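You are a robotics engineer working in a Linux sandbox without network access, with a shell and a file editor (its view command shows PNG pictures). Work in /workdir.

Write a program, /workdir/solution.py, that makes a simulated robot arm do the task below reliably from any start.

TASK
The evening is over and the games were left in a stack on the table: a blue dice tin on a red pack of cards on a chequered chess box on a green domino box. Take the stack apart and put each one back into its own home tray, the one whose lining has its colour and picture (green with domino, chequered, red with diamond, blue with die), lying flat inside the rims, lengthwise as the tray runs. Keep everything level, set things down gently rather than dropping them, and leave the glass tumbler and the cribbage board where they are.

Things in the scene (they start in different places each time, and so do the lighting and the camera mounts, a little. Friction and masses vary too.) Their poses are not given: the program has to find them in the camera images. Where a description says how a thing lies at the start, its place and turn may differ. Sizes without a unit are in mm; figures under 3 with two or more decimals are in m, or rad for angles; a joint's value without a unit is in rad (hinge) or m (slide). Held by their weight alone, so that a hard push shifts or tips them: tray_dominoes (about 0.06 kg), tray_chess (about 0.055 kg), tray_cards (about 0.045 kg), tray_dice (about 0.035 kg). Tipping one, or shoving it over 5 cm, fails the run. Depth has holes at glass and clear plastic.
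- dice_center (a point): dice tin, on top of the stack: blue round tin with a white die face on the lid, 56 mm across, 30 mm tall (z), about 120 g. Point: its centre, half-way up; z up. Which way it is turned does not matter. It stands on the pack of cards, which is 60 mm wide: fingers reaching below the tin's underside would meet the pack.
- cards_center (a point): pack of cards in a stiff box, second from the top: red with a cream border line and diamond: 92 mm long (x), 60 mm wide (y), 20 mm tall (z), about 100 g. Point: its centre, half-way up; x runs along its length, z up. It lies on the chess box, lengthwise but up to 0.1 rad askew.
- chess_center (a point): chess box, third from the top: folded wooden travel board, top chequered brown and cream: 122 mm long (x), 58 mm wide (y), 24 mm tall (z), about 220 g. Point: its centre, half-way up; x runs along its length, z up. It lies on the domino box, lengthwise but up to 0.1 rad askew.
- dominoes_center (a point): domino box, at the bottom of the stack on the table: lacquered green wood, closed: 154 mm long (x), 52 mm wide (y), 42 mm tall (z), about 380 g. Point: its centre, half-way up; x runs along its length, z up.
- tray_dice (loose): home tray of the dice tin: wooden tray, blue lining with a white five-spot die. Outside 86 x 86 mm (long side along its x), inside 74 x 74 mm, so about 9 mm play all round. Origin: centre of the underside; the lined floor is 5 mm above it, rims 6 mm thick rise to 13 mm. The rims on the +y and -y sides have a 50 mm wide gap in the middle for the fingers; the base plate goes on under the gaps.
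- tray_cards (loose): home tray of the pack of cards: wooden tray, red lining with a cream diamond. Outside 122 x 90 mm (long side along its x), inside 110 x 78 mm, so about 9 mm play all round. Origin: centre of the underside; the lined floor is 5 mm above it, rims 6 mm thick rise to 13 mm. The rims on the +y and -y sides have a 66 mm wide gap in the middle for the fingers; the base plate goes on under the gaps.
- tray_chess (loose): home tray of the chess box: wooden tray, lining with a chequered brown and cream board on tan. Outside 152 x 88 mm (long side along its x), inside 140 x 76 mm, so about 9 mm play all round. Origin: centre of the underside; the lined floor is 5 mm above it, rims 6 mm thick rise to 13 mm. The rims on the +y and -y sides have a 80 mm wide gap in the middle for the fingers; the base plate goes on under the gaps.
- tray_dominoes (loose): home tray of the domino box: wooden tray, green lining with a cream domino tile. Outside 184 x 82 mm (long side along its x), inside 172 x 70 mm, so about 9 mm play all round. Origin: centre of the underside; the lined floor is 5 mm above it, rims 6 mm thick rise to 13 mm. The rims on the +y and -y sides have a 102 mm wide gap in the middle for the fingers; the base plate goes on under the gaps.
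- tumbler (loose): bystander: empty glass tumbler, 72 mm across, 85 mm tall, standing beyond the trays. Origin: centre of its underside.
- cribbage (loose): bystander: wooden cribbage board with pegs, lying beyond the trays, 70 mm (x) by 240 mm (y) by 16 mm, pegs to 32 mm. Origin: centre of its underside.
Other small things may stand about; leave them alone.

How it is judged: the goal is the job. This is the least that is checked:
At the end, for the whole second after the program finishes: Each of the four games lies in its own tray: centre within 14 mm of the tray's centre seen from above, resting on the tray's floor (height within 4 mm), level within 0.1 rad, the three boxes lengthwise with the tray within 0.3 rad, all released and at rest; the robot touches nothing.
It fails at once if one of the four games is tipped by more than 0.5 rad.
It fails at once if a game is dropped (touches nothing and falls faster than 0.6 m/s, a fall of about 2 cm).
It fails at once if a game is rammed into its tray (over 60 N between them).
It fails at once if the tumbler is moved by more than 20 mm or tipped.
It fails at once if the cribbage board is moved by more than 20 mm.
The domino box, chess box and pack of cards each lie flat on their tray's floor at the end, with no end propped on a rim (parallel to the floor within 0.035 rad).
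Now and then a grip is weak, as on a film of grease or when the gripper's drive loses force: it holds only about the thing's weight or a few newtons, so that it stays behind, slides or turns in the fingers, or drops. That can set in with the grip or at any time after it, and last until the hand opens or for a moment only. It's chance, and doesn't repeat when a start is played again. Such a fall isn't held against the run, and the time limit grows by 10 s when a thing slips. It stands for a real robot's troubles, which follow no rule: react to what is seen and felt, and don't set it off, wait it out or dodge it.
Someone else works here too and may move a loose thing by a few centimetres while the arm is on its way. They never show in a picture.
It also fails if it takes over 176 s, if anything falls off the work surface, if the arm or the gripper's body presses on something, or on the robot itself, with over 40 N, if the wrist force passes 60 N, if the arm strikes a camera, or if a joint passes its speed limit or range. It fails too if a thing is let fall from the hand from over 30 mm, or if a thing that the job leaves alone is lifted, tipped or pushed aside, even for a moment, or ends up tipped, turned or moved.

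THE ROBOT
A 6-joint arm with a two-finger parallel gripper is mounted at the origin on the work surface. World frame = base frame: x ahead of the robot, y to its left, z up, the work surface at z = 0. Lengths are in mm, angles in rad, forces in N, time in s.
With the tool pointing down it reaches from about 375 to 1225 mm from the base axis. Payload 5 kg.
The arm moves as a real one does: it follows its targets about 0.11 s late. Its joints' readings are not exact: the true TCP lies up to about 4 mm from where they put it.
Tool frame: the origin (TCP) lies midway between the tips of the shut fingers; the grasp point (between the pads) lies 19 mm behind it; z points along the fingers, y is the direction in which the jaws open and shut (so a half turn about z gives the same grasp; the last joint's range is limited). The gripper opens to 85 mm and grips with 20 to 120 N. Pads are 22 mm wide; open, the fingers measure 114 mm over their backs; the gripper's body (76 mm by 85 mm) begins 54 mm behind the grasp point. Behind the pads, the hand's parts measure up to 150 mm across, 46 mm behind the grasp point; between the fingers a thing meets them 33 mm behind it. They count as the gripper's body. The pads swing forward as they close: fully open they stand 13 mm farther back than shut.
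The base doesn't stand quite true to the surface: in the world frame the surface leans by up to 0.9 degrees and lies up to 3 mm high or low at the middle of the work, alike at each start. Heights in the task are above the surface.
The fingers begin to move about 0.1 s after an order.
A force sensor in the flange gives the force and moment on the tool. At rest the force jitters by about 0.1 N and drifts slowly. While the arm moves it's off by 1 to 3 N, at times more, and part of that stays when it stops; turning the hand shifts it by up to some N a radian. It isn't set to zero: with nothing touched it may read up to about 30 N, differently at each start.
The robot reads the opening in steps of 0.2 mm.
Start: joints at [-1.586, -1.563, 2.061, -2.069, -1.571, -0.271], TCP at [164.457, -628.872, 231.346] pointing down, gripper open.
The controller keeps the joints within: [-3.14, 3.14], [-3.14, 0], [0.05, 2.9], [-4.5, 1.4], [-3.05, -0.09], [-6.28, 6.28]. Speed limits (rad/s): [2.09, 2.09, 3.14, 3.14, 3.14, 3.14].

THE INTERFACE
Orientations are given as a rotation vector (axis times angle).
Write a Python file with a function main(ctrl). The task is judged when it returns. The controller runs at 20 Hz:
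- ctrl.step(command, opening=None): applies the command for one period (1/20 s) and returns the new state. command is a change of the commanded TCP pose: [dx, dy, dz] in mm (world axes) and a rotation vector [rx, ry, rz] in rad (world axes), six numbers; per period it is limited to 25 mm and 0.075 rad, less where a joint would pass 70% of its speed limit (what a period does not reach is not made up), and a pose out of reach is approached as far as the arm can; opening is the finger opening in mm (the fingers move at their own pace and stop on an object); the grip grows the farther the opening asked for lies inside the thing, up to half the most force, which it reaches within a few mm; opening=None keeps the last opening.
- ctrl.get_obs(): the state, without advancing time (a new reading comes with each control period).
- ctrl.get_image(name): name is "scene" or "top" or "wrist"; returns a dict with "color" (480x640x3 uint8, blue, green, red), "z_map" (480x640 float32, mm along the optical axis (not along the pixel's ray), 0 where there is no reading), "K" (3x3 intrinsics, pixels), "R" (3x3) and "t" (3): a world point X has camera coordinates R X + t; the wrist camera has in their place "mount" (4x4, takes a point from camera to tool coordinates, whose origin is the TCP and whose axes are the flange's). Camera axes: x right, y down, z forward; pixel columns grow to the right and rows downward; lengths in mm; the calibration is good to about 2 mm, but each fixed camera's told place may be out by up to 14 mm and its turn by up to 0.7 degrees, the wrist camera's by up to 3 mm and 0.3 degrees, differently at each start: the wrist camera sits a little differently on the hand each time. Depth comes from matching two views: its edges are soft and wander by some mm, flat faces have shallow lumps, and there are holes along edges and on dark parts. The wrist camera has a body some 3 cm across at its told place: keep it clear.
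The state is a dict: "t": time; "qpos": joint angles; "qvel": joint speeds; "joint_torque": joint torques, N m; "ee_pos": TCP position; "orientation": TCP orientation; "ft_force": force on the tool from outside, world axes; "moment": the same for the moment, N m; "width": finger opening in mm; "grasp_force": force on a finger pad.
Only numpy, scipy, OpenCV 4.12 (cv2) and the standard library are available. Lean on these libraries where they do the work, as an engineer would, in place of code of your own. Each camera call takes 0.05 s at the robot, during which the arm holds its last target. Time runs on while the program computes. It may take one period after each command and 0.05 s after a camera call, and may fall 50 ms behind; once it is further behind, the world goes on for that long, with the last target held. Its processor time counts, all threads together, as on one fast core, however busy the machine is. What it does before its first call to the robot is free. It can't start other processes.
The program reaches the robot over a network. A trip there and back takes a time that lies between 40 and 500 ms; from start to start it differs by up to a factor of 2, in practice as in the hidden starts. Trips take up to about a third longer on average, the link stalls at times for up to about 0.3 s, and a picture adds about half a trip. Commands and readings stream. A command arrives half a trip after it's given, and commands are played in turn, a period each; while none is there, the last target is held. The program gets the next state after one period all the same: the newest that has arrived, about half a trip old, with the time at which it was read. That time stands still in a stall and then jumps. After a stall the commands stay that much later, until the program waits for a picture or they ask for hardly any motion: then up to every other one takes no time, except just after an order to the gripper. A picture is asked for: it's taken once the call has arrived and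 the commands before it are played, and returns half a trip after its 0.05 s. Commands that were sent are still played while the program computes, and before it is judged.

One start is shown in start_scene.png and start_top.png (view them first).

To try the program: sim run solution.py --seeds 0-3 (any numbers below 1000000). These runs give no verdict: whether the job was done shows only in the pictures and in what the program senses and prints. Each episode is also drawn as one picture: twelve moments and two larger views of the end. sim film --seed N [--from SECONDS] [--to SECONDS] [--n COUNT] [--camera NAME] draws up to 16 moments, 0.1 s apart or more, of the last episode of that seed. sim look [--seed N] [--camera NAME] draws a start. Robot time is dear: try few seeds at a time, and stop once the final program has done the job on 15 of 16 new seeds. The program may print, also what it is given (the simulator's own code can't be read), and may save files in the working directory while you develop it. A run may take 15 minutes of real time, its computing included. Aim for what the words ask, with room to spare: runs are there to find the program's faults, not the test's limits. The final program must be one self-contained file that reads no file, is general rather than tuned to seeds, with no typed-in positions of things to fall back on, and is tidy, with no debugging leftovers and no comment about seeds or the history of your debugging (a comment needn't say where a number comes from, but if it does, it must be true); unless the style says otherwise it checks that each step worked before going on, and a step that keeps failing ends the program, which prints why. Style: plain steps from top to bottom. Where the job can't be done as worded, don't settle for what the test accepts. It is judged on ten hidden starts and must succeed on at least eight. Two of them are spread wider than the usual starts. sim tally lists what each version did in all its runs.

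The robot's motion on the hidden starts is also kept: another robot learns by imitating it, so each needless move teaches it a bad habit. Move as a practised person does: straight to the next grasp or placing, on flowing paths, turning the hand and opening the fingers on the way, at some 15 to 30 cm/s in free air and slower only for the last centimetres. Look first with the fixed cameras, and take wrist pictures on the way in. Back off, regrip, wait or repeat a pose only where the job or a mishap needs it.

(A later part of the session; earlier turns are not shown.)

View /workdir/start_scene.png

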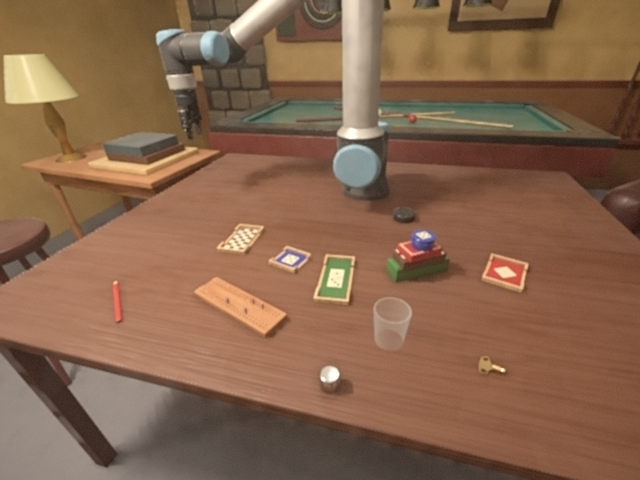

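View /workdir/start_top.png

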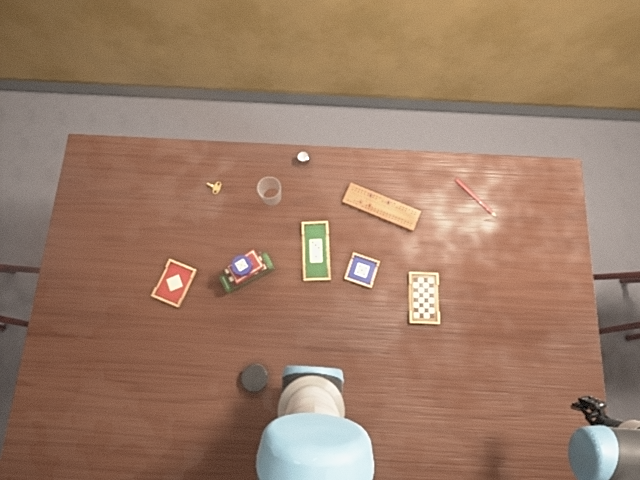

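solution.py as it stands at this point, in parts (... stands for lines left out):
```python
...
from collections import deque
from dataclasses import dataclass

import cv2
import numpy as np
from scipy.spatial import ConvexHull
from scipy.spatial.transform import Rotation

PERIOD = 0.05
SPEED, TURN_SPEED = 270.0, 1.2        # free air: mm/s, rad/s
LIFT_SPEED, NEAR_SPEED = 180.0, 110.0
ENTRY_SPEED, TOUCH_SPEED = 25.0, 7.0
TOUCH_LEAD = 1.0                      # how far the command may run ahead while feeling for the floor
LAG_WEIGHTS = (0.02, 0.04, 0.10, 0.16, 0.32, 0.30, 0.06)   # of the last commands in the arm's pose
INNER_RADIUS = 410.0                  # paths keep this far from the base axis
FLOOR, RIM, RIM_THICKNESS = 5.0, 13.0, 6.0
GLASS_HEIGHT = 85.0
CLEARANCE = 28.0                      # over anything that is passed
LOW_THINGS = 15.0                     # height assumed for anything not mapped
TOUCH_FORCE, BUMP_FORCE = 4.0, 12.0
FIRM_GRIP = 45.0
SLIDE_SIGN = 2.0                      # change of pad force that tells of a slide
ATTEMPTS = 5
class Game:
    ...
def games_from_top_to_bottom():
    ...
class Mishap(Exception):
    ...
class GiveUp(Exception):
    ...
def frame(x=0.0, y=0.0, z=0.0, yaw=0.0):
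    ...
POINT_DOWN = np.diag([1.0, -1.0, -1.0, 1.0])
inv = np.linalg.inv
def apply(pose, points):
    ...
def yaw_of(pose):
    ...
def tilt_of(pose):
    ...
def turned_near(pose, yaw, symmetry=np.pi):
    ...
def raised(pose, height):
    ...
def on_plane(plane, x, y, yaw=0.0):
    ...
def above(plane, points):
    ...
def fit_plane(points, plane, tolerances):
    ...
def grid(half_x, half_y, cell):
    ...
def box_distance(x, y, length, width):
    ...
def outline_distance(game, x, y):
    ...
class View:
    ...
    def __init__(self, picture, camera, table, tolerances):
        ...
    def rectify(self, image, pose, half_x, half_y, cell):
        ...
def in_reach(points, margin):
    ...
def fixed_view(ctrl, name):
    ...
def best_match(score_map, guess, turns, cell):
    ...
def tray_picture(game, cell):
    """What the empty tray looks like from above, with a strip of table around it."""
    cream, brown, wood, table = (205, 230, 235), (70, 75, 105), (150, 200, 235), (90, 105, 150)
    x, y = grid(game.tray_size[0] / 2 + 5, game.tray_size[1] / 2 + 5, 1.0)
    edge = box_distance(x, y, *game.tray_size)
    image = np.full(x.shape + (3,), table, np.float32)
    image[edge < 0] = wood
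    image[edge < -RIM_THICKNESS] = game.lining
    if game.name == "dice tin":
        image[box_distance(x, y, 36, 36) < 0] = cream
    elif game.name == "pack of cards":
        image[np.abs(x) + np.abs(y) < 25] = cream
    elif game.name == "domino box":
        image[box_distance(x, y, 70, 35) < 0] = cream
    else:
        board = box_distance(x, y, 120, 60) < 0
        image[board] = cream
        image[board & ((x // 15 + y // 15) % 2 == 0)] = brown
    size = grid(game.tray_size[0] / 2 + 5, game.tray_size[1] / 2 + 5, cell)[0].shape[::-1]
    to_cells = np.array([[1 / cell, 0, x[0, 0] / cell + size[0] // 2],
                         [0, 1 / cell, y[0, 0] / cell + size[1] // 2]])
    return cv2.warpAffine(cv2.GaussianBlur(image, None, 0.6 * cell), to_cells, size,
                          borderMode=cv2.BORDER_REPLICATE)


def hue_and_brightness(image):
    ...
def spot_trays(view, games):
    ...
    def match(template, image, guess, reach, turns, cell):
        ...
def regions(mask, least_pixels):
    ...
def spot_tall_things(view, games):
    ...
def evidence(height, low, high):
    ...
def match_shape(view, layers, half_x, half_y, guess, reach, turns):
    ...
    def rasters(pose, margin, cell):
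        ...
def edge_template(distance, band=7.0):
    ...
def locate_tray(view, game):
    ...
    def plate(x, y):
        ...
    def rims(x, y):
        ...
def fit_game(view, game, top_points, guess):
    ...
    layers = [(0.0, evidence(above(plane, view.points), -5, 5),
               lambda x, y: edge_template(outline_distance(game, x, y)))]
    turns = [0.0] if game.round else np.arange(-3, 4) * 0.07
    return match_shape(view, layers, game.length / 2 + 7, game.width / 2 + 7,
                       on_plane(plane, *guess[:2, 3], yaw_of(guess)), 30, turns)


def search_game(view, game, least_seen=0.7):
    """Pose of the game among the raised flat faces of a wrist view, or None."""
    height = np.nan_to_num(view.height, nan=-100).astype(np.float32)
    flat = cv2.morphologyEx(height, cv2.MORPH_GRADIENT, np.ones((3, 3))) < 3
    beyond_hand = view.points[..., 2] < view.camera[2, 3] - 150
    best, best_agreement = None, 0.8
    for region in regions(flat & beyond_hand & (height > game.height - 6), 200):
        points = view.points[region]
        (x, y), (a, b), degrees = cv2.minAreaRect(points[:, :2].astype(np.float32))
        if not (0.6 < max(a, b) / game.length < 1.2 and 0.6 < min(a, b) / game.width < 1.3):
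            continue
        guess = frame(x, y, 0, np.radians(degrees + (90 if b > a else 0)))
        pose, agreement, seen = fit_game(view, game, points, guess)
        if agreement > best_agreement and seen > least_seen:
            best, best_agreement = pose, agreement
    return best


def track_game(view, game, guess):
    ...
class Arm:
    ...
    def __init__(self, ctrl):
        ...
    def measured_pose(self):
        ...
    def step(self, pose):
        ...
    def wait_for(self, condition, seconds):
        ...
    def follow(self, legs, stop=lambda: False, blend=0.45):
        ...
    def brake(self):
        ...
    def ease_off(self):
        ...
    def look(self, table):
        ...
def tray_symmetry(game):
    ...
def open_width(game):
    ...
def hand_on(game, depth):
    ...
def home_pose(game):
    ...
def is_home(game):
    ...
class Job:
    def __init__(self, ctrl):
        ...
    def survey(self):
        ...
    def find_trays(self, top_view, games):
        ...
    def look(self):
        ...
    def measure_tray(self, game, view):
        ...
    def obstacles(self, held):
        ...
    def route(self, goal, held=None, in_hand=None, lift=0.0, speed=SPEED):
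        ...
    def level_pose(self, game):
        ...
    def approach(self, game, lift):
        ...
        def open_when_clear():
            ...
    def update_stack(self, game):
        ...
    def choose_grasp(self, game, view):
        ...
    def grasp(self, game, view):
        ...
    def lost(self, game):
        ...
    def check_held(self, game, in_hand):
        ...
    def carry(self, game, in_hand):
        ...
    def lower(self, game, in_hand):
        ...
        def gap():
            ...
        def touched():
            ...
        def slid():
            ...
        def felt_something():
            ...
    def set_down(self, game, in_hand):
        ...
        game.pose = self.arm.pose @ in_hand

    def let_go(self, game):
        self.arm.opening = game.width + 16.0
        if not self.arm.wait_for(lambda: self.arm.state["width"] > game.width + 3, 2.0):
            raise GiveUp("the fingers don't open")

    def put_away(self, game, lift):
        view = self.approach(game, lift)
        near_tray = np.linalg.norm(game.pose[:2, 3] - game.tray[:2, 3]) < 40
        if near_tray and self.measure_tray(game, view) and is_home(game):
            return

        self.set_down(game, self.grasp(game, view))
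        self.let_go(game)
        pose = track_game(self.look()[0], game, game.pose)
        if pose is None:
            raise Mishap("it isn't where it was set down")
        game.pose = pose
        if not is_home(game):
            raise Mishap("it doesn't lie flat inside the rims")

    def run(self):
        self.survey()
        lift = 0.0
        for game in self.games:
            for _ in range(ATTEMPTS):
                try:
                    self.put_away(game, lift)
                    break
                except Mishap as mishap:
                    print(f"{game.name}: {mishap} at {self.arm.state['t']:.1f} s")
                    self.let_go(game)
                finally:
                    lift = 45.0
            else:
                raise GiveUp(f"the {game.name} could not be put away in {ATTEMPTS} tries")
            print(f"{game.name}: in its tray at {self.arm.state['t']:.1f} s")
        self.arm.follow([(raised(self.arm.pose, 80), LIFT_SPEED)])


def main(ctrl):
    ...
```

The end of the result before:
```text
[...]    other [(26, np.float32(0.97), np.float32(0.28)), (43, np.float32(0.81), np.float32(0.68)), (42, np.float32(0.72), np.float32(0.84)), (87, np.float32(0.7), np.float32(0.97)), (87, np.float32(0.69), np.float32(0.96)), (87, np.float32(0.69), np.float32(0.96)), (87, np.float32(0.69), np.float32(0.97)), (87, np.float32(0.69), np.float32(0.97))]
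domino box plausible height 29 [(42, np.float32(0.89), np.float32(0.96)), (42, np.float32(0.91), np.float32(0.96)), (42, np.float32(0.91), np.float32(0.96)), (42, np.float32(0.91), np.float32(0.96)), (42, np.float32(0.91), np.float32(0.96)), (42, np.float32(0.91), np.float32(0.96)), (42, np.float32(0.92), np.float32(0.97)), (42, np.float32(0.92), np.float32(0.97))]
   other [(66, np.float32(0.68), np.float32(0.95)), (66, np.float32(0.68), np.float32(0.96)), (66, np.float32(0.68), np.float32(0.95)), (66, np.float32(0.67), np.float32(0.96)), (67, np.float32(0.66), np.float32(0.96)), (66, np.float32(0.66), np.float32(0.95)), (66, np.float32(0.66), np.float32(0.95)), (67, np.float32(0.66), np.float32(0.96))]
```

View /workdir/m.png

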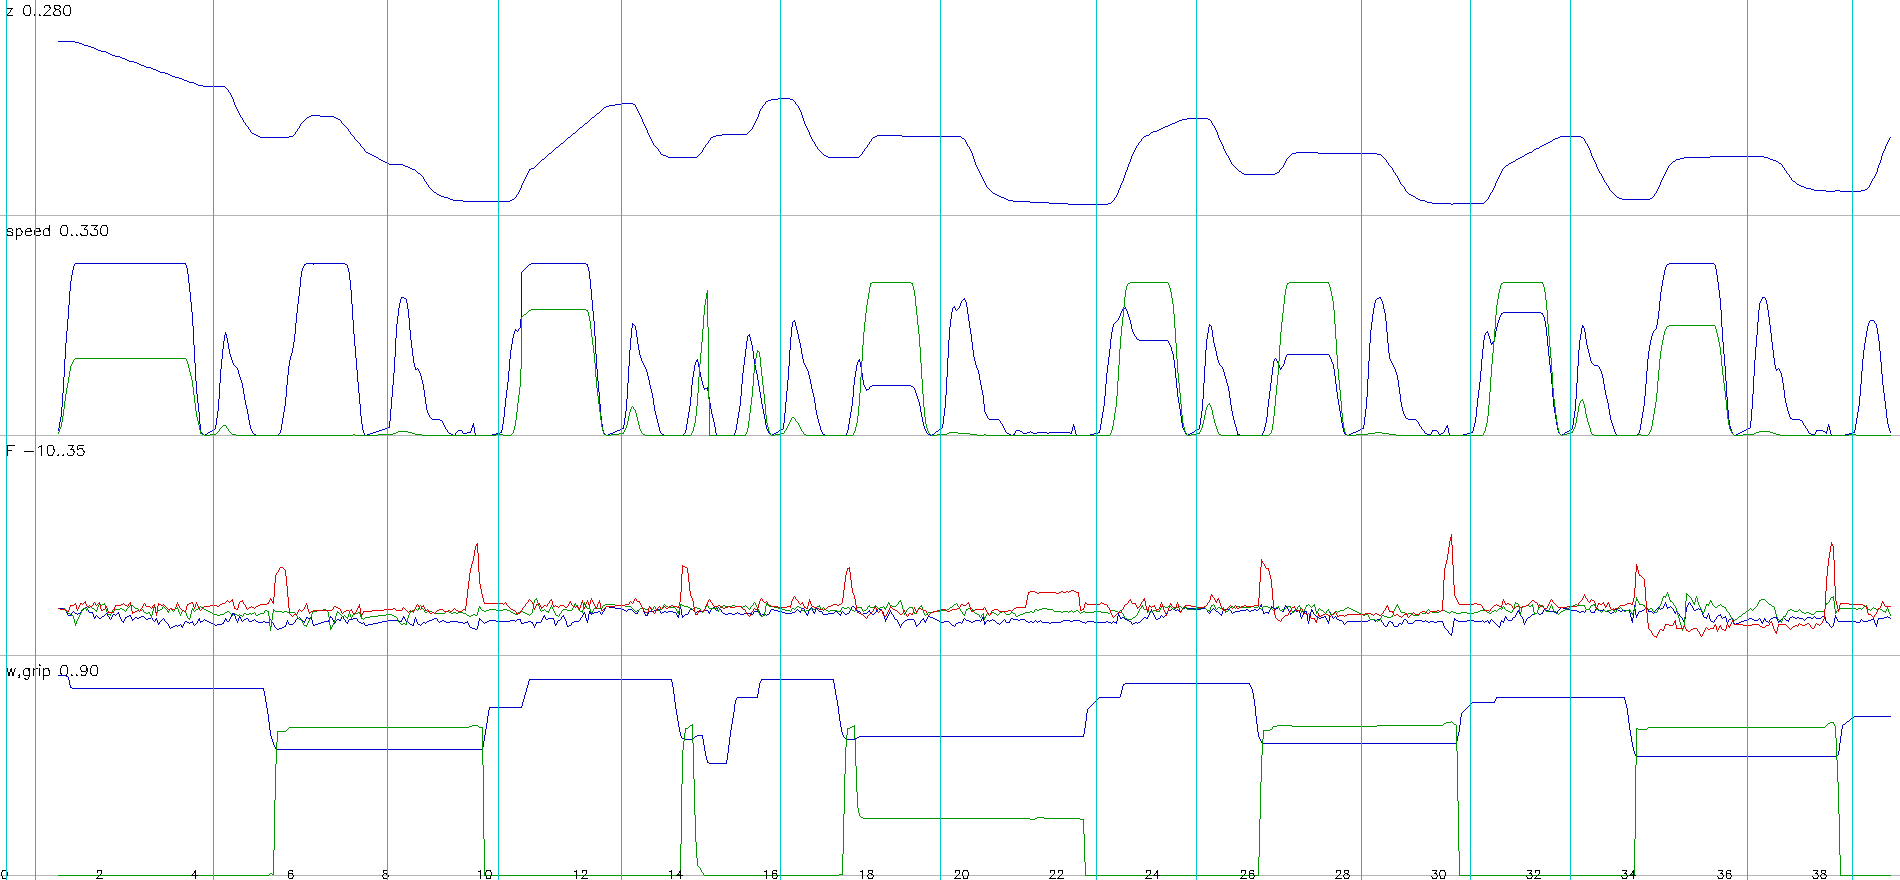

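```bash
cd /workdir; python3 - <<'E'
s=open('src.py').read()
def rep(a,b):
    global s
    assert s.count(a)==1,a
    s=s.replace(a,b)
rep('None, 0.8\n','None, 0.83\n')
rep('def search_game(view, game, least_seen=0.7)','def search_game(view, game)')
rep('if agreement > best_agreement and seen > least_seen:','high_enough = above(view.table, pose[:3, 3]) > game.height - 2.5\n        if agreement > best_agreement and seen > 0.7 and high_enough:')
rep('''    x, y = grid(game.tray_size[0] / 2 + 5, game.tray_size[1] / 2 + 5, 1.0)
''','''    half_x, half_y = np.array(game.tray_size) / 2 + 5
    x, y = grid(half_x, half_y, 1.0)
''')
rep('grid(game.tray_size[0] / 2 + 5, game.tray_size[1] / 2 + 5, cell)[0]','grid(half_x, half_y, cell)[0]')
rep('''SPEED, TURN_SPEED =''','''SPEED, TURN_SPEED =''')
rep('''LAG_WEIGHTS = (0.02, 0.04, 0.10, 0.16, 0.32, 0.30, 0.06)   # of the last commands in the arm's pose''','''# The arm's pose is about this weighted mean of its last commands, oldest first.
LAG_WEIGHTS = (0.02, 0.04, 0.10, 0.16, 0.32, 0.30, 0.06)''')
rep('''    def put_away(self, game, lift):
''','''    def put_away(self, game, lift):
        """One try at one game: find it, grasp it, set it down, let go, check."""
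''')
rep('''        if near_tray and self.measure_tray(game, view) and is_home(game):
            return
''','''        if near_tray and self.measure_tray(game, view) and is_home(game):
            return                        # it slipped straight into its place
''')
rep('''                    lift = 45.0''','''                    lift = 45.0           # every later approach first rises clear of a game''')
open('src.py','w').write(s)
E
grep -v '#DEV' src.py > solution.py; python3 -m pyflakes solution.py 2>/dev/null; wc -l solution.py; sed -n 1,62p solution.py; sed -n '/^class Arm/,$p' solution.py
```

```text
783 solution.py
"""Take the stack of games apart and lay each game in its home tray.

The top camera gives the rough layout. For each game the wrist camera then
measures the game on the way in, the tray and the game in the hand on the way
to the tray, and the result once the fingers have let go.

Poses are 4x4 matrices in mm. A game's frame is the centre of its top face, a
tray's the centre of its underside; both have x lengthwise and z up.
"""
from collections import deque
from dataclasses import dataclass

import cv2
import numpy as np
from scipy.spatial import ConvexHull
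from scipy.spatial.transform import Rotation

PERIOD = 0.05
SPEED, TURN_SPEED = 270.0, 1.2        # free air: mm/s, rad/s
LIFT_SPEED, NEAR_SPEED = 180.0, 110.0
ENTRY_SPEED, TOUCH_SPEED = 25.0, 7.0
TOUCH_LEAD = 1.0                      # how far the command may run ahead while feeling for the floor
# The arm's pose is about this weighted mean of its last commands, oldest first.
LAG_WEIGHTS = (0.02, 0.04, 0.10, 0.16, 0.32, 0.30, 0.06)
INNER_RADIUS = 410.0                  # paths keep this far from the base axis
FLOOR, RIM, RIM_THICKNESS = 5.0, 13.0, 6.0
GLASS_HEIGHT = 85.0
CLEARANCE = 28.0                      # over anything that is passed
LOW_THINGS = 15.0                     # height assumed for anything not mapped
TOUCH_FORCE, BUMP_FORCE = 4.0, 12.0
FIRM_GRIP = 45.0
SLIDE_SIGN = 2.0                      # change of pad force that tells of a slide
ATTEMPTS = 5


@dataclass(eq=False)
class Game:
    name: str
    length: float
    width: float
    height: float
    grip_depth: float                 # fingertips below the top face
    tray_size: tuple
    tray_gap: float
    lining: tuple                     # blue, green, red
    round: bool = False
    pose: np.ndarray = None
    tray: np.ndarray = None


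def games_from_top_to_bottom():
    return [Game("dice tin", 56, 56, 30, 17, (86, 86), 50, (170, 85, 85), round=True),
            Game("pack of cards", 92, 60, 20, 13, (122, 90), 66, (75, 70, 200)),
            Game("chess box", 122, 58, 24, 16, (152, 88), 80, (95, 135, 175)),
            Game("domino box", 154, 52, 42, 26, (184, 82), 102, (80, 145, 85))]


class Mishap(Exception):
    """A step did not work; the fingers may be opened and the game tried again."""


class GiveUp(Exception):
class Arm:
    """Plays smooth paths and keeps track of the commanded pose."""

    def __init__(self, ctrl):
        self.ctrl = ctrl
        self.state = ctrl.get_obs()
        self.pose = self.measured_pose()
        self.trail = deque([self.pose] * len(LAG_WEIGHTS), maxlen=len(LAG_WEIGHTS))
        self.opening = None

    def measured_pose(self):
        pose = frame(*self.state["ee_pos"])
        pose[:3, :3] = Rotation.from_rotvec(self.state["orientation"]).as_matrix()
        return pose

    def step(self, pose):
        turn = Rotation.from_matrix(pose[:3, :3] @ self.pose[:3, :3].T).as_rotvec()
        self.state = self.ctrl.step(np.r_[pose[:3, 3] - self.pose[:3, 3], turn], self.opening)
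        self.pose = pose
        self.trail.append(pose)

    def wait_for(self, condition, seconds):
        for _ in range(round(seconds / PERIOD)):
            if condition():
                return True
            self.step(self.pose)
        return condition()

    def follow(self, legs, stop=lambda: False, blend=0.45):
        """Run through legs of (pose, speed) with rounded corners; True if `stop` ended it."""
        start = Rotation.from_matrix(self.pose[:3, :3])
        knots, times = [np.r_[self.pose[:3, 3], 0, 0, 0]], [0.0]
        for pose, speed in legs:
            knot = np.r_[pose[:3, 3], (Rotation.from_matrix(pose[:3, :3]) * start.inv()).as_rotvec()]
            change = knot - knots[-1]
            times.append(times[-1] + max(np.linalg.norm(change[:3]) / speed,
                                         np.linalg.norm(change[3:]) / TURN_SPEED, 1e-6))
            knots.append(knot)
        window = np.hanning(round(blend / PERIOD) + 1)[1:-1]
        ticks = np.arange(2 - len(window), np.ceil(times[-1] / PERIOD) + len(window)) * PERIOD
        path = [np.convolve(np.interp(ticks, times, axis), window / window.sum(), "valid")
                for axis in np.transpose(knots)]
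        for point in np.transpose(path):
            pose = frame(*point[:3])
            pose[:3, :3] = (Rotation.from_rotvec(point[3:]) * start).as_matrix()
            self.step(pose)
            if stop():
                return True
        return False

    def brake(self):
        velocity = self.trail[-1][:3, 3] - self.trail[-2][:3, 3]
        for share in (0.75, 0.5, 0.25, 0.0):
            self.step(frame(*velocity * share) @ self.pose)

    def ease_off(self):
        """Take back what the command has gone below the height last reported."""
        self.step(raised(self.pose, np.clip(self.state["ee_pos"][2] - self.pose[2, 3], 0, 20)))

    def look(self, table):
        """A wrist view, and the hand's pose in it, which lags behind the commands."""
        self.step(self.pose)
        picture = self.ctrl.get_image("wrist")
        self.state = self.ctrl.get_obs()
        trail = np.array(self.trail)
        hand = frame(*np.average(trail[:, :3, 3], axis=0, weights=LAG_WEIGHTS))
        hand[:3, :3] = Rotation.from_matrix(trail[:, :3, :3]).mean(LAG_WEIGHTS).as_matrix()
        measured = self.measured_pose()
        if np.linalg.norm(measured[:3, 3] - self.pose[:3, 3]) > 4:   # a limit cut some command short
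            self.pose = hand = measured
        self.trail.extend([self.pose] * len(LAG_WEIGHTS))
        return View(picture, hand @ picture["mount"], table, (4, 3, 2, 1.5, 1.5)), hand


# ---------------------------------------------------------------- the task

def tray_symmetry(game):
    return np.pi / 2 if game.round else np.pi


def open_width(game):
    return min(game.width + 24.0, 85.0)


def hand_on(game, depth):
    """Hand pose that puts the gripping fingertips `depth` below the game's top."""
    pads_back = 13.0 * (game.width / 85.0) ** 3
    return game.pose @ frame(z=-depth - pads_back) @ POINT_DOWN


def home_pose(game):
    return game.tray @ frame(z=FLOOR + game.height)


def is_home(game):
    """Whether the game lies flat on its tray's floor, lengthwise and near the middle."""
    offset = turned_near(inv(home_pose(game)) @ game.pose, 0.0)
    return (np.linalg.norm(offset[:2, 3]) < 9 and abs(offset[2, 3]) < 2.5
            and tilt_of(offset) < (0.06 if game.round else 0.03)
            and (game.round or abs(yaw_of(offset)) < 0.15))


class Job:
    def __init__(self, ctrl):
        self.ctrl = ctrl
        self.arm = Arm(ctrl)
        self.games = games_from_top_to_bottom()
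        self.table = np.zeros(3)
        self.bystanders = np.empty((0, 3))
        self.grip_at_look = 0.0

    def survey(self):
        """Find the stack, the tall bystanders and the trays with the fixed cameras."""
        view = fixed_view(self.ctrl, "top")
        self.bystanders = spot_tall_things(view, self.games)
        self.find_trays(view, self.games)

    def find_trays(self, top_view, games):
        trays = spot_trays(top_view, games)
        if min(score for _, score in trays) < 0.65:
            second = spot_trays(fixed_view(self.ctrl, "scene"), games)
            trays = [max(pair, key=lambda result: result[1]) for pair in zip(trays, second)]
        for game, (pose, score) in zip(games, trays):
            if score < 0.45:
                raise GiveUp(f"the tray of the {game.name} is not in the pictures")
            game.tray = turned_near(pose, 0.0, tray_symmetry(game))

    def look(self):
        self.grip_at_look = self.arm.state["grasp_force"]
        view, hand = self.arm.look(self.table)
        self.table = view.table
        return view, hand

    def measure_tray(self, game, view):
        tray = locate_tray(view, game)
        if tray is not None:
            game.tray = turned_near(tray, yaw_of(game.tray), tray_symmetry(game))
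        return tray is not None

    def obstacles(self, held):
        """Points on top of everything that stands tall, the held game apart."""
        bystanders = self.bystanders.copy()
        bystanders[:, 2] += bystanders[:, :2] @ self.table[:2] + self.table[2]
        points = [bystanders]
        for game in self.games:
            if game is not held:
                x, y = grid(game.length / 2, game.width / 2, 10.0)
                points.append(apply(game.pose, np.c_[x.ravel(), y.ravel(), np.zeros(x.size)]))
        return np.vstack(points)

    def route(self, goal, held=None, in_hand=None, lift=0.0, speed=SPEED):
        """Legs up by `lift`, then along a taut line over the obstacles to `goal` or above it."""
        start = self.arm.pose
        shares = np.linspace(0, 1, 31)
        line = np.linspace(start[:3, 3] + [0, 0, lift], goal[:3, 3], len(shares))
        turn = Rotation.from_matrix(goal[:3, :3] @ start[:3, :3].T).as_rotvec()

        # Bow the line outward where it would come too close to the base.
        radius = np.linalg.norm(line[:, :2], axis=1)
        bow = shares * (1 - shares)
        shortfall = min(INNER_RADIUS, radius[0], radius[-1]) - radius
        line[:, :2] *= (1 + bow * max(0.0, np.max(shortfall[1:-1] / bow[1:-1])) / radius)[:, None]

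        half_length = held.length / 2 if held else 15.0
        hang = max(0.0, held.height + in_hand[2, 3]) if held else 0.0
        obstacles = self.obstacles(held)
        poses = []
        for share, point in zip(shares, line):
            pose = frame(*point)
            pose[:3, :3] = Rotation.from_rotvec(share * turn).as_matrix() @ start[:3, :3]
            local = apply(inv(frame(*point, yaw_of(pose))), obstacles)
            under = (np.abs(local[:, 0]) < half_length + 25) & (np.abs(local[:, 1]) < 75)
            ground = point[2] - above(self.table, point) + LOW_THINGS
            pose[2, 3] = max(point[2], obstacles[under, 2].max(initial=ground) + CLEARANCE + hang)
            poses.append(pose)

        heights = np.array([pose[2, 3] for pose in poses])
        corners = np.sort(ConvexHull(np.r_[np.c_[shares, heights], [[0, -1e3], [1, -1e3]]]).vertices)[:-2]
        for pose, height in zip(poses, np.interp(shares, shares[corners], heights[corners])):
            pose[2, 3] = height
        return [(poses[0], LIFT_SPEED)] + [(pose, speed) for pose in poses[1:]]

    def level_pose(self, game):
        """The game's pose, levelled and turned so that the hand turns least to it and on to its tray."""
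        if game.round:
            yaw = yaw_of(game.tray)
        else:
            yaw = yaw_of(turned_near(game.pose, (yaw_of(self.arm.pose) + yaw_of(game.tray)) / 2))
        pose = on_plane(self.table, 0, 0, yaw)
        pose[:3, 3] = game.pose[:3, 3]
        return pose

    def approach(self, game, lift):
        """Move over the game and measure it; look from higher up if it isn't there."""
        arm = self.arm
        clear = arm.pose[2, 3] + lift / 2

        def open_when_clear():
            if arm.pose[2, 3] >= clear or lift == 0:
                arm.opening = open_width(game)

        for height in (55.0, 150.0, 260.0):
            arm.follow(self.route(raised(self.level_pose(game), height) @ POINT_DOWN, lift=lift),
                       open_when_clear)
            view, _ = self.look()
            found = search_game(view, game)
            if found is not None:
                game.pose = found
                self.update_stack(game)
                return view
            lift = 0.0
        raise GiveUp(f"the {game.name} can't be seen lying flat anywhere near")

    def update_stack(self, game):
        """If the game is still on the stack, the games under it lie where it does."""
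        under = self.games[self.games.index(game) + 1:]
        x, y, top = game.pose[:3, 3] - [0, 0, game.height]
        if abs(above(self.table, np.array([x, y, top])) - sum(lower.height for lower in under)) < 3:
            for lower in under:
                lower.pose = frame(x, y, top, yaw_of(lower.pose if game.round else game.pose))
                top -= lower.height

    def choose_grasp(self, game, view):
        """Game pose and grip depth that leave room for the fingers and the hand above them."""
        pose = self.level_pose(game)
        if np.linalg.norm(pose[:3, 2] - game.pose[:3, 2]) > 0.04:
            pose = game.pose @ frame(yaw=yaw_of(inv(game.pose) @ pose))
        options = []
        for turn in (0.0, 0.5, -0.5, 1.0, -1.0, 1.57) if game.round else (0.0,):
            turned = pose @ frame(yaw=turn)
            x, y, z = apply(inv(turned), view.points).reshape(-1, 3).T
            beside = (np.abs(x) < 15) & (np.abs(np.abs(y) - game.width / 2 - 17) < 11) & (z < 35)
            room = -np.percentile(z[beside], 97) - 4 if beside.sum() > 20 else np.inf
            x, y, z = apply(inv(turned), self.obstacles(game)).T
            under_hand = ((np.abs(x) < 22) & (np.abs(y) < 78)) | ((np.abs(x) < 42) & (np.abs(y) < 46))
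            headroom = 50 - z[under_hand].max(initial=-np.inf)
            options.append((turned, min(game.grip_depth, room, headroom)))
        pose, depth = max(options, key=lambda option: option[1])
        if depth < 7:
            raise Mishap("there is no room for the hand beside it")
        return pose, depth

    def grasp(self, game, view):
        """Go down and grip the game; returns its pose in the hand's frame."""
        arm = self.arm
        game.pose, depth = self.choose_grasp(game, view)
        hand = hand_on(game, depth)
        rest = arm.state["ft_force"]
        legs = [(hand @ frame(z=-depth - 22), SPEED * 0.7), (hand @ frame(z=-8), NEAR_SPEED), (hand, 60.0)]
        if arm.follow(legs, lambda: np.linalg.norm(arm.state["ft_force"] - rest) > BUMP_FORCE, 0.35):
            arm.ease_off()
            raise Mishap("the fingers bumped into something")
        for spare in (10, 5, 2.5, 0, -2.5, -12):     # slow down before the pads meet the game
            arm.opening = game.width + spare
            arm.step(arm.pose)
        if not arm.wait_for(lambda: arm.state["grasp_force"] > FIRM_GRIP, 1.2):
            raise Mishap("the fingers got no firm grip")
        if abs(arm.state["width"] - game.width) > 6:
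            raise Mishap("the fingers closed on something of another width")
        return inv(hand) @ game.pose

    def lost(self, game):
        return self.arm.state["width"] < game.width - 7

    def check_held(self, game, in_hand):
        """If the game has left the fingers, stop and expect it below where that happened."""
        if self.lost(game):
            game.pose = raised(self.arm.measured_pose() @ in_hand, -game.grip_depth)
            self.arm.brake()
            raise Mishap("it slipped out of the fingers")

    def carry(self, game, in_hand):
        """Bring the game beside its tray, where the camera sees both; returns its pose in the hand."""
        arm = self.arm
        for attempt, (aside, height, lift) in enumerate([(85, 55, 30), (120, 100, 0), (120, 100, 0)]):
            if attempt == 2:
                self.find_trays(fixed_view(self.ctrl, "top"), [game])
            tray = on_plane(self.table, *game.tray[:2, 3], yaw_of(game.tray))
            side = np.sign((inv(tray) @ arm.pose)[1, 3]) or 1.0
            # The camera sits off the hand's centre line, so it sees past the game sooner on one side.
            lookout = tray @ frame(y=side * aside - 8, z=height + game.height) @ inv(in_hand)
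            arm.follow(self.route(lookout, game, in_hand, lift), lambda: self.lost(game))
            self.check_held(game, in_hand)
            view, hand = self.look()
            self.check_held(game, in_hand)
            held = track_game(view, game, hand @ in_hand)
            if self.measure_tray(game, view) and held is not None:
                return inv(hand) @ held
        raise GiveUp(f"the {game.name} in the hand, or its tray, can't be made out")

    def lower(self, game, in_hand):
        """Lower the game onto its tray's floor; returns "down", "slid" or "blocked"."""
        arm = self.arm
        goal = home_pose(game) @ inv(in_hand)
        forces = deque([arm.state["ft_force"][2]] * 16, maxlen=16)
        grips = [self.grip_at_look]

        def gap():
            return arm.state["ee_pos"][2] - goal[2, 3]

        def touched():
            return arm.state["ft_force"][2] - np.median(forces) > TOUCH_FORCE * (1 if gap() < 4 else 2)

        def slid():
            """The grip has wavered and is firm again, so the game may hang lower than measured."""
            return gap() > 4 and grips[-1] > FIRM_GRIP and np.ptp(grips) > SLIDE_SIGN

        def felt_something():
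            forces.append(arm.state["ft_force"][2])
            grips.append(arm.state["grasp_force"])
            return touched() or slid() or self.lost(game)

        legs = self.route(raised(goal, 38), game, in_hand, speed=SPEED * 0.8) if gap() > 38 else []
        legs += [(raised(goal, min(gap(), 12)), NEAR_SPEED), (raised(goal, 0.7), ENTRY_SPEED)]
        arm.follow(legs, felt_something, 0.35)

        # The contact is stiff and the news of it late, so never lead the reported height by much.
        for _ in range(round(3 / PERIOD)):
            if felt_something() or gap() < -3:
                break
            lead = arm.state["ee_pos"][2] - arm.pose[2, 3]
            arm.step(raised(arm.pose, -np.clip(TOUCH_LEAD - lead, 0, TOUCH_SPEED * PERIOD)))
        self.check_held(game, in_hand)
        outcome = "down" if gap() <= 4 else "blocked" if touched() else "slid"
        if outcome == "slid" and gap() > 25:
            arm.brake()
        else:
            arm.ease_off()
        return outcome

    def set_down(self, game, in_hand):
        """Carry the game to its tray and lower it, looking again after a slide or a block."""
        in_hand = self.carry(game, in_hand)
        for _ in range(2 * ATTEMPTS):
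            outcome = self.lower(game, in_hand)
            if outcome == "down":
                break
            print(f"{game.name}: {outcome} on the way down at {self.arm.state['t']:.1f} s")
            if outcome == "blocked":
                in_hand = self.carry(game, in_hand)
            else:
                view, hand = self.look()
                self.check_held(game, in_hand)
                held = track_game(view, game, hand @ in_hand)
                in_hand = self.carry(game, in_hand) if held is None else inv(hand) @ held
        else:
            raise GiveUp(f"the {game.name} can't be lowered onto its tray's floor")
        game.pose = self.arm.pose @ in_hand

    def let_go(self, game):
        self.arm.opening = game.width + 16.0
        if not self.arm.wait_for(lambda: self.arm.state["width"] > game.width + 3, 2.0):
            raise GiveUp("the fingers don't open")

    def put_away(self, game, lift):
        """One try at one game: find it, grasp it, set it down, let go, check."""
        view = self.approach(game, lift)
        near_tray = np.linalg.norm(game.pose[:2, 3] - game.tray[:2, 3]) < 40
        if near_tray and self.measure_tray(game, view) and is_home(game):
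            return                        # it slipped straight into its place

        self.set_down(game, self.grasp(game, view))
        self.let_go(game)
        pose = track_game(self.look()[0], game, game.pose)
        if pose is None:
            raise Mishap("it isn't where it was set down")
        game.pose = pose
        if not is_home(game):
            raise Mishap("it doesn't lie flat inside the rims")

    def run(self):
        self.survey()
        lift = 0.0
        for game in self.games:
            for _ in range(ATTEMPTS):
                try:
                    self.put_away(game, lift)
                    break
                except Mishap as mishap:
                    print(f"{game.name}: {mishap} at {self.arm.state['t']:.1f} s")
                    self.let_go(game)
                finally:
                    lift = 45.0           # every later approach first rises clear of a game
            else:
                raise GiveUp(f"the {game.name} could not be put away in {ATTEMPTS} tries")
            print(f"{game.name}: in its tray at {self.arm.state['t']:.1f} s")
        self.arm.follow([(raised(self.arm.pose, 80), LIFT_SPEED)])


def main(ctrl):
    cv2.setNumThreads(1)
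    try:
        Job(ctrl).run()
    except GiveUp as reason:
        print(f"Stopped: {reason}")
```

```bash
cd /workdir; python3 - <<'E'
s=open('src.py').read()
def rep(a,b):
    global s
    assert s.count(a)==1,a
    s=s.replace(a,b)
rep('''        velocity = self.trail[-1][:3, 3] - self.trail[-2][:3, 3]
        for share in (0.75, 0.5, 0.25, 0.0):''','''        """Run out the sideways motion at the present height."""
        velocity = self.trail[-1][:2, 3] - self.trail[-2][:2, 3]
        for share in (0.75, 0.5, 0.25):''')
rep('''"""The grip has wavered and is firm again, so the game may hang lower than measured."""
            return gap() > 4 and grips[-1] > FIRM_GRIP and''','''"""A firm grip has wavered, so the game may hang lower than measured."""
            return gap() > 4 and max(grips) > FIRM_GRIP and''')
a=s.index('        self.check_held(game, in_hand)\n        print("   contact"');b=s.index('        return outcome')
s=s[:a]+'''        outcome = "down" if gap() <= 4 else "blocked" if touched() else "slid"
        arm.ease_off()
        self.check_held(game, in_hand)
'''+s[b:]
open('src.py','w').write(s)
E
grep -v '#DEV' src.py > solution.py; sim run solution.py --seeds 100-107 | grep -v printed:
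```

```text
seed 100: ran (34.39 s, 0.63 s of it while the program computed)
  peaks (forces smoothed over 0.04 s; joint_speed as a share of its limit): {'wrist_N': 19.72, 'joint_speed': 0.41}
    dice tin: in its tray at 9.8 s
    pack of cards: in its tray at 17.4 s
    chess box: in its tray at 24.4 s
    domino box: in its tray at 32.2 s
seed 101: ran (35.72 s, 0.44 s of it while the program computed)
  peaks (forces smoothed over 0.04 s; joint_speed as a share of its limit): {'wrist_N': 18.87, 'joint_speed': 0.31}
    dice tin: in its tray at 8.1 s
    pack of cards: in its tray at 16.2 s
    chess box: in its tray at 25.3 s
    domino box: in its tray at 33.5 s
seed 102: ran (38.45 s, 0.39 s of it while the program computed)
  peaks (forces smoothed over 0.04 s; joint_speed as a share of its limit): {'wrist_N': 16.19, 'joint_speed': 0.24}; upsets: ['tray_dominoes was moved 26 mm at 6.0 s']
    dice tin: in its tray at 9.5 s
    pack of cards: in its tray at 19.1 s
    chess box: in its tray at 26.8 s
    domino box: in its tray at 36.2 s
seed 103: ran (34.93 s, 0.35 s of it while the program computed)
  peaks (forces smoothed over 0.04 s; joint_speed as a share of its limit): {'wrist_N': 16.81, 'joint_speed': 0.41}; upsets: ['tray_dominoes was moved 18 mm at 23.3 s']
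    dice tin: in its tray at 9.5 s
    pack of cards: in its tray at 17.6 s
    chess box: in its tray at 24.7 s
    domino box: in its tray at 32.7 s
seed 104: ran (36.53 s, 0.59 s of it while the program computed)
  peaks (forces smoothed over 0.04 s; joint_speed as a share of its limit): {'wrist_N': 13.37, 'joint_speed': 0.31}
    dice tin: in its tray at 9.7 s
    pack of cards: in its tray at 18.2 s
    chess box: in its tray at 26.5 s
    domino box: in its tray at 34.3 s
seed 105: ran (35.53 s, 0.88 s of it while the program computed)
  peaks (forces smoothed over 0.04 s; joint_speed as a share of its limit): {'wrist_N': 11.89, 'joint_speed': 0.29}; upsets: ['tray_dominoes was moved 29 mm at 30.5 s']
    dice tin: in its tray at 9.7 s
    pack of cards: in its tray at 17.1 s
    chess box: in its tray at 24.9 s
    domino box: in its tray at 33.3 s
seed 106: ran (37.8 s, 0.4 s of it while the program computed)
  peaks (forces smoothed over 0.04 s; joint_speed as a share of its limit): {'wrist_N': 20.41, 'joint_speed': 0.28}
    dice tin: in its tray at 9.3 s
    pack of cards: in its tray at 17.9 s
    chess box: in its tray at 27.0 s
    domino box: in its tray at 35.6 s
seed 107: ran (37.21 s, 0.57 s of it while the program computed)
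  peaks (forces smoothed over 0.04 s; joint_speed as a share of its limit): {'wrist_N': 17.41, 'joint_speed': 0.55}
    dice tin: in its tray at 8.7 s
    pack of cards: in its tray at 17.9 s
    chess box: slid on the way down at 24.8 s
    chess box: in its tray at 27.4 s
    domino box: in its tray at 35.0 s
seed 100 drawn, picture: /workdir/pics/film_57_100.png
seed 101 drawn, picture: /workdir/pics/film_57_101.png
seed 102 drawn, picture: /workdir/pics/film_57_102.png
seed 103 drawn, picture: /workdir/pics/film_57_103.png
seed 104 drawn, picture: /workdir/pics/film_57_104.png
seed 105 drawn, picture: /workdir/pics/film_57_105.png
seed 106 drawn, picture: /workdir/pics/film_57_106.png
seed 107 drawn, picture: /workdir/pics/film_57_107.png
8 run
```

```bash
cd /workdir; sim run solution.py --seeds 108-115 | grep -v -e printed: -e drawn; python3 - <<'E'
import cv2,glob,numpy as np
T=[]
for s in range(100,116):
    I=cv2.imread(sorted(glob.glob(f'pics/film_*_{s}.png'))[-1])[675:]
    t=np.hstack([cv2.resize(I[:,150:450],(200,300)),cv2.resize(I[130:380,690:1110],(504,300),interpolation=cv2.INTER_CUBIC)]);cv2.putText(t,str(s),(210,25),0,.8,(255,255,255),2);T.append(t)
for k in(0,1):cv2.imwrite(f'e{k}.png',np.vstack([np.hstack(T[i:i+2]) for i in range(k*8,k*8+8,2)]))
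E
sim tally
```

View /workdir/e0.png

View /workdir/e1.png

```text
seed 108: ran (45.48 s, 0.36 s of it while the program computed)
  peaks (forces smoothed over 0.04 s; joint_speed as a share of its limit): {'wrist_N': 20.45, 'joint_speed': 0.55}; upsets: ['tray_dominoes was moved 27 mm at 2.6 s']
    dice tin: it slipped out of the fingers at 6.7 s
    dice tin: in its tray at 13.7 s
    pack of cards: in its tray at 21.1 s
    chess box: in its tray at 29.8 s
    domino box: it slipped out of the fingers at 35.6 s
    domino box: in its tray at 43.3 s
seed 109: ran (36.6 s, 0.76 s of it while the program computed)
  peaks (forces smoothed over 0.04 s; joint_speed as a share of its limit): {'wrist_N': 11.86, 'joint_speed': 0.32}
    dice tin: in its tray at 10.3 s
    pack of cards: in its tray at 18.0 s
    chess box: in its tray at 25.8 s
    domino box: in its tray at 34.4 s
seed 110: ran (39.31 s, 0.45 s of it while the program computed)
  peaks (forces smoothed over 0.04 s; joint_speed as a share of its limit): {'wrist_N': 18.26, 'joint_speed': 0.34}
    dice tin: in its tray at 11.6 s
    pack of cards: in its tray at 21.0 s
    chess box: in its tray at 29.3 s
    domino box: in its tray at 37.1 s
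seed 111: ran (33.77 s, 0.57 s of it while the program computed)
  peaks (forces smoothed over 0.04 s; joint_speed as a share of its limit): {'wrist_N': 16.94, 'joint_speed': 0.53}
    dice tin: in its tray at 8.9 s
    pack of cards: in its tray at 16.1 s
    chess box: in its tray at 23.9 s
    domino box: in its tray at 31.6 s
seed 112: ran (44.26 s, 0.5 s of it while the program computed)
  peaks (forces smoothed over 0.04 s; joint_speed as a share of its limit): {'wrist_N': 17.46, 'joint_speed': 0.5}
    dice tin: in its tray at 12.8 s
    pack of cards: in its tray at 24.1 s
    chess box: in its tray at 33.5 s
    domino box: in its tray at 42.0 s
seed 113: ran (36.62 s, 0.78 s of it while the program computed)
  peaks (forces smoothed over 0.04 s; joint_speed as a share of its limit): {'wrist_N': 17.56, 'joint_speed': 0.35}
    dice tin: in its tray at 11.1 s
    pack of cards: in its tray at 19.7 s
    chess box: in its tray at 26.7 s
    domino box: in its tray at 34.3 s
seed 114: ran (39.12 s, 0.87 s of it while the program computed)
  peaks (forces smoothed over 0.04 s; joint_speed as a share of its limit): {'wrist_N': 18.09, 'joint_speed': 0.45}
    dice tin: in its tray at 9.4 s
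    pack of cards: in its tray at 19.0 s
    chess box: in its tray at 28.6 s
    domino box: in its tray at 36.9 s
seed 115: ran (36.8 s, 0.5 s of it while the program computed)
  peaks (forces smoothed over 0.04 s; joint_speed as a share of its limit): {'wrist_N': 22.01, 'joint_speed': 0.46}
    dice tin: in its tray at 8.5 s
    pack of cards: in its tray at 16.1 s
    chess box: in its tray at 25.7 s
    domino box: in its tray at 34.6 s
8 run
version 1, grab.py: 2 runs, on seeds 0-1; peak wrist force 0 N, highest fall 0 mm, largest shift of a thing to be left alone 0 mm
version 2, grab.py: 20 runs, on seeds 0-19; peak wrist force 0 N, highest fall 0 mm, largest shift of a thing to be left alone 0 mm
version 3, survey.py: 1 runs, on seeds 1; peak wrist force 1 N, highest fall 0 mm, largest shift of a thing to be left alone 0 mm
version 4, dev.py: 1 runs, on seeds 1; peak wrist force 33 N, highest fall 0 mm, largest shift of a thing to be left alone 0 mm
version 5, exp.py: 1 runs, on seeds 5; peak wrist force 45 N, highest fall 0 mm, largest shift of a thing to be left alone 0 mm
version 6, dev.py: 6 runs, on seeds 2-7; peak wrist force 48 N, highest fall 38 mm, largest shift of a thing to be left alone 0 mm
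version 7, dev.py: 10 runs, on seeds 2-3,7-14; peak wrist force 25 N, highest fall 0 mm, largest shift of a thing to be left alone 0 mm
version 8, dev.py: 8 runs, on seeds 15-22; peak wrist force 20 N, highest fall 0 mm, largest shift of a thing to be left alone 0 mm
version 9, solution.py as it stands: 16 runs, on seeds 100-115; peak wrist force 22 N, highest fall 0 mm, largest shift of a thing to be left alone 0 mm
```

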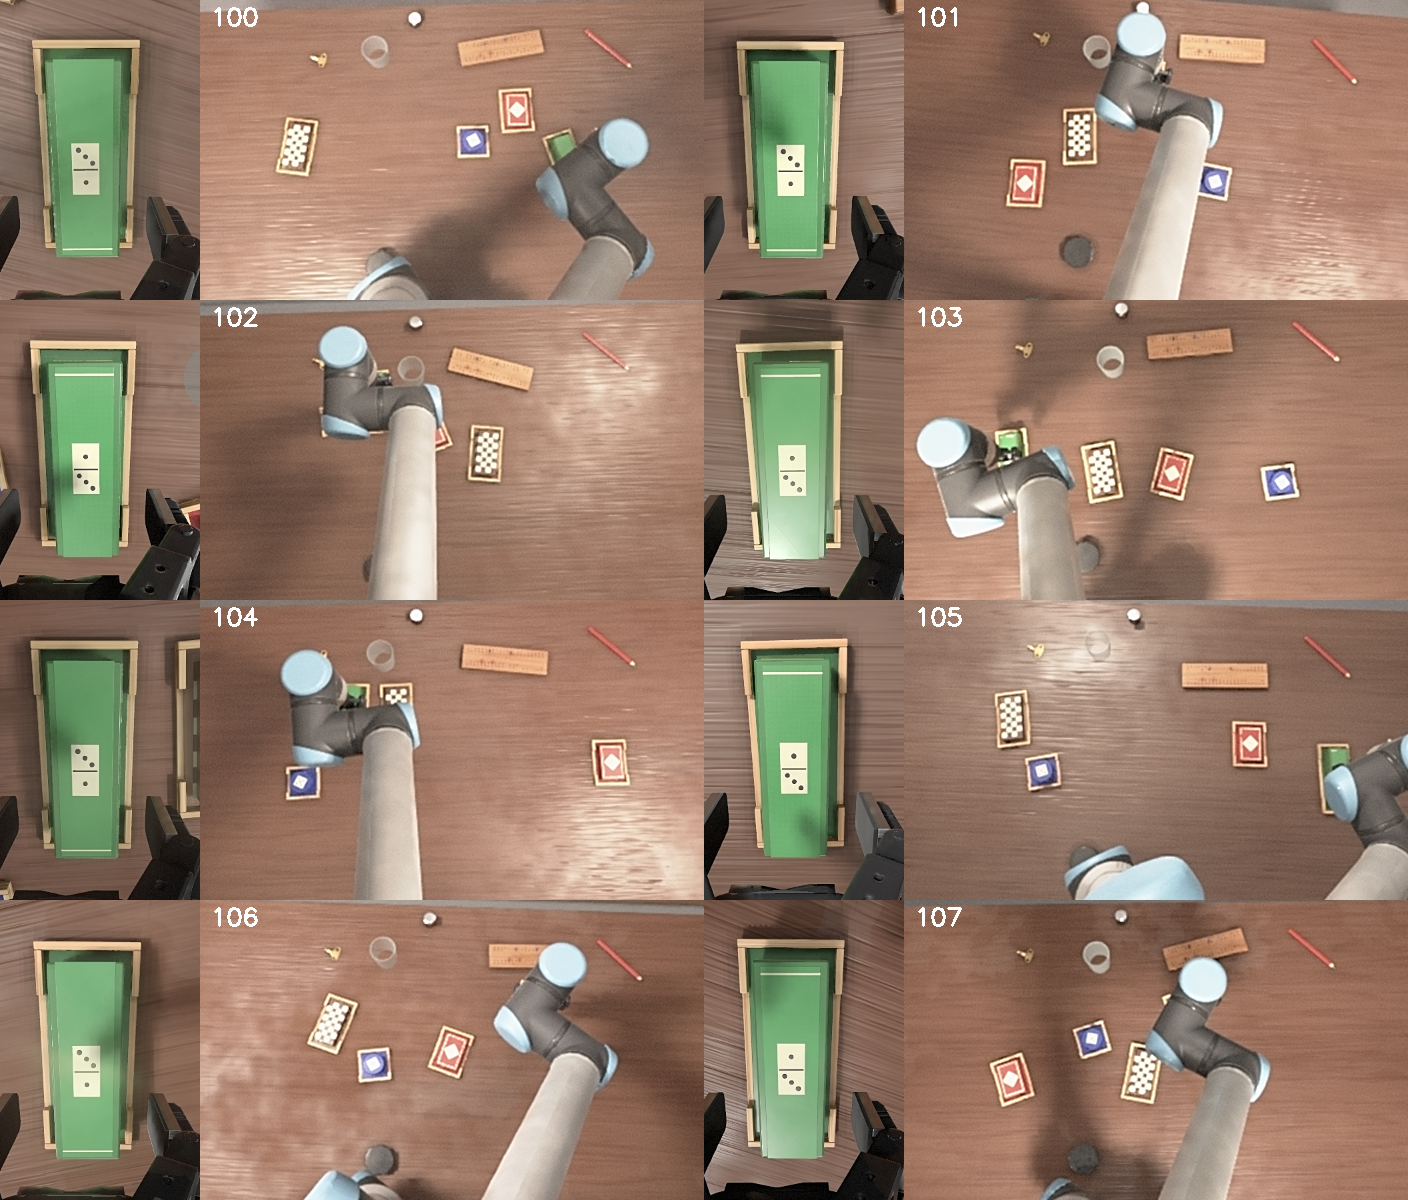

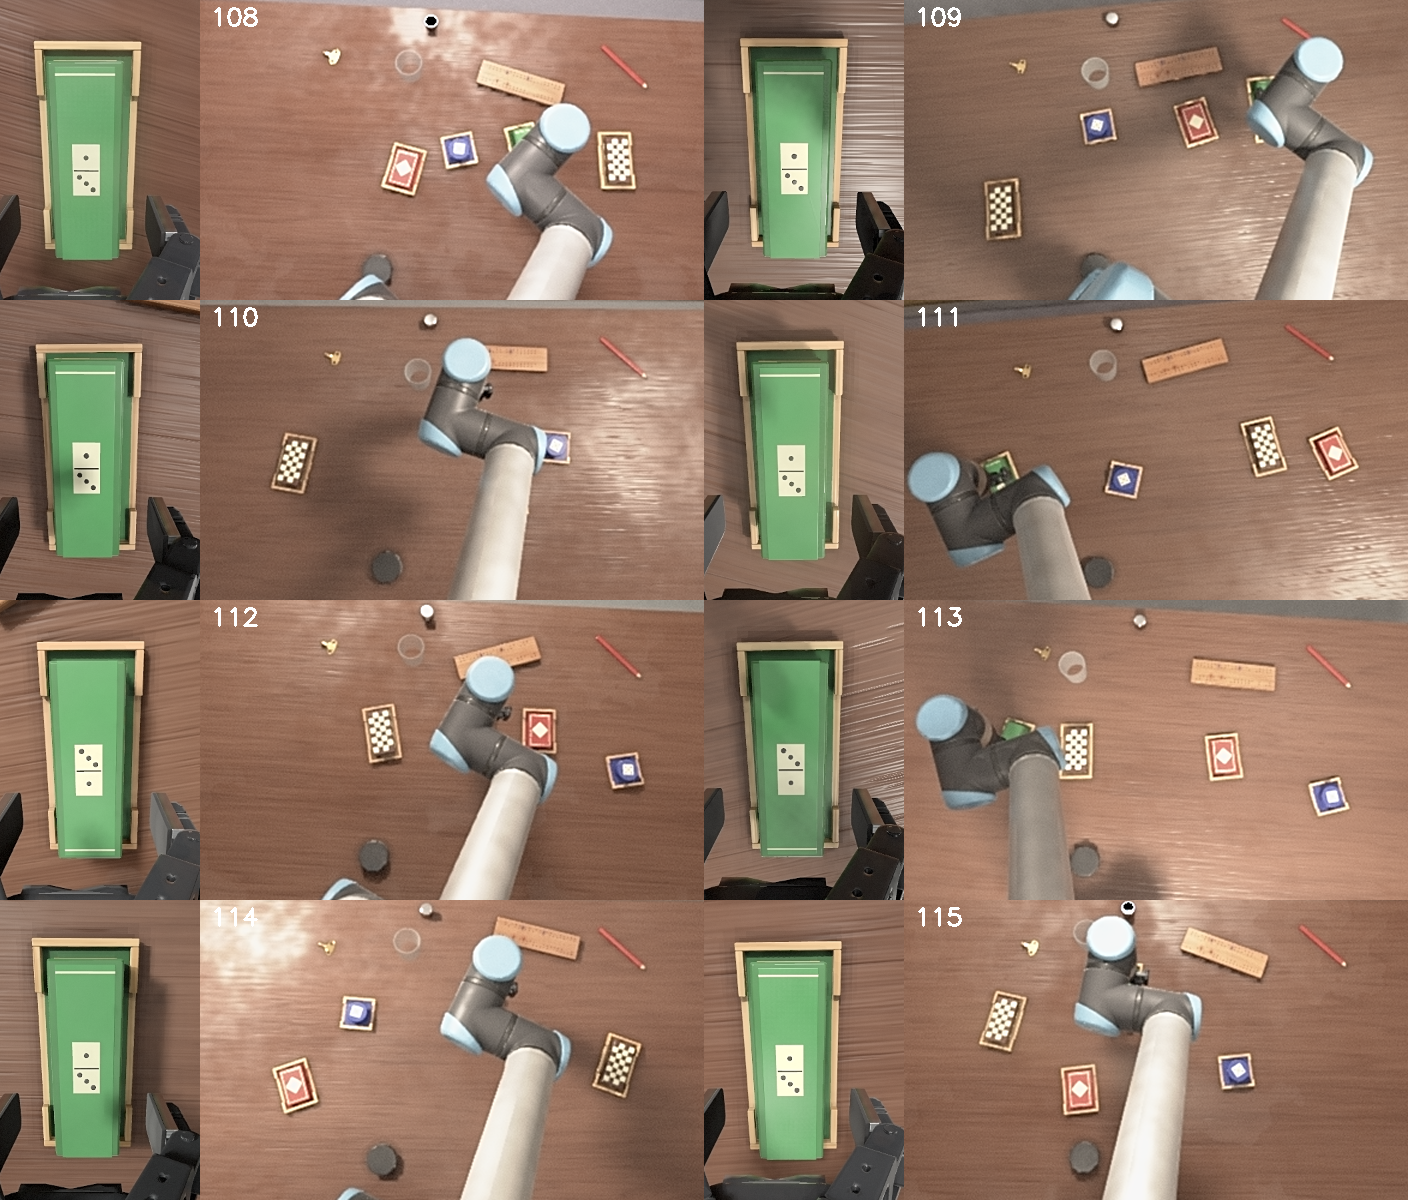

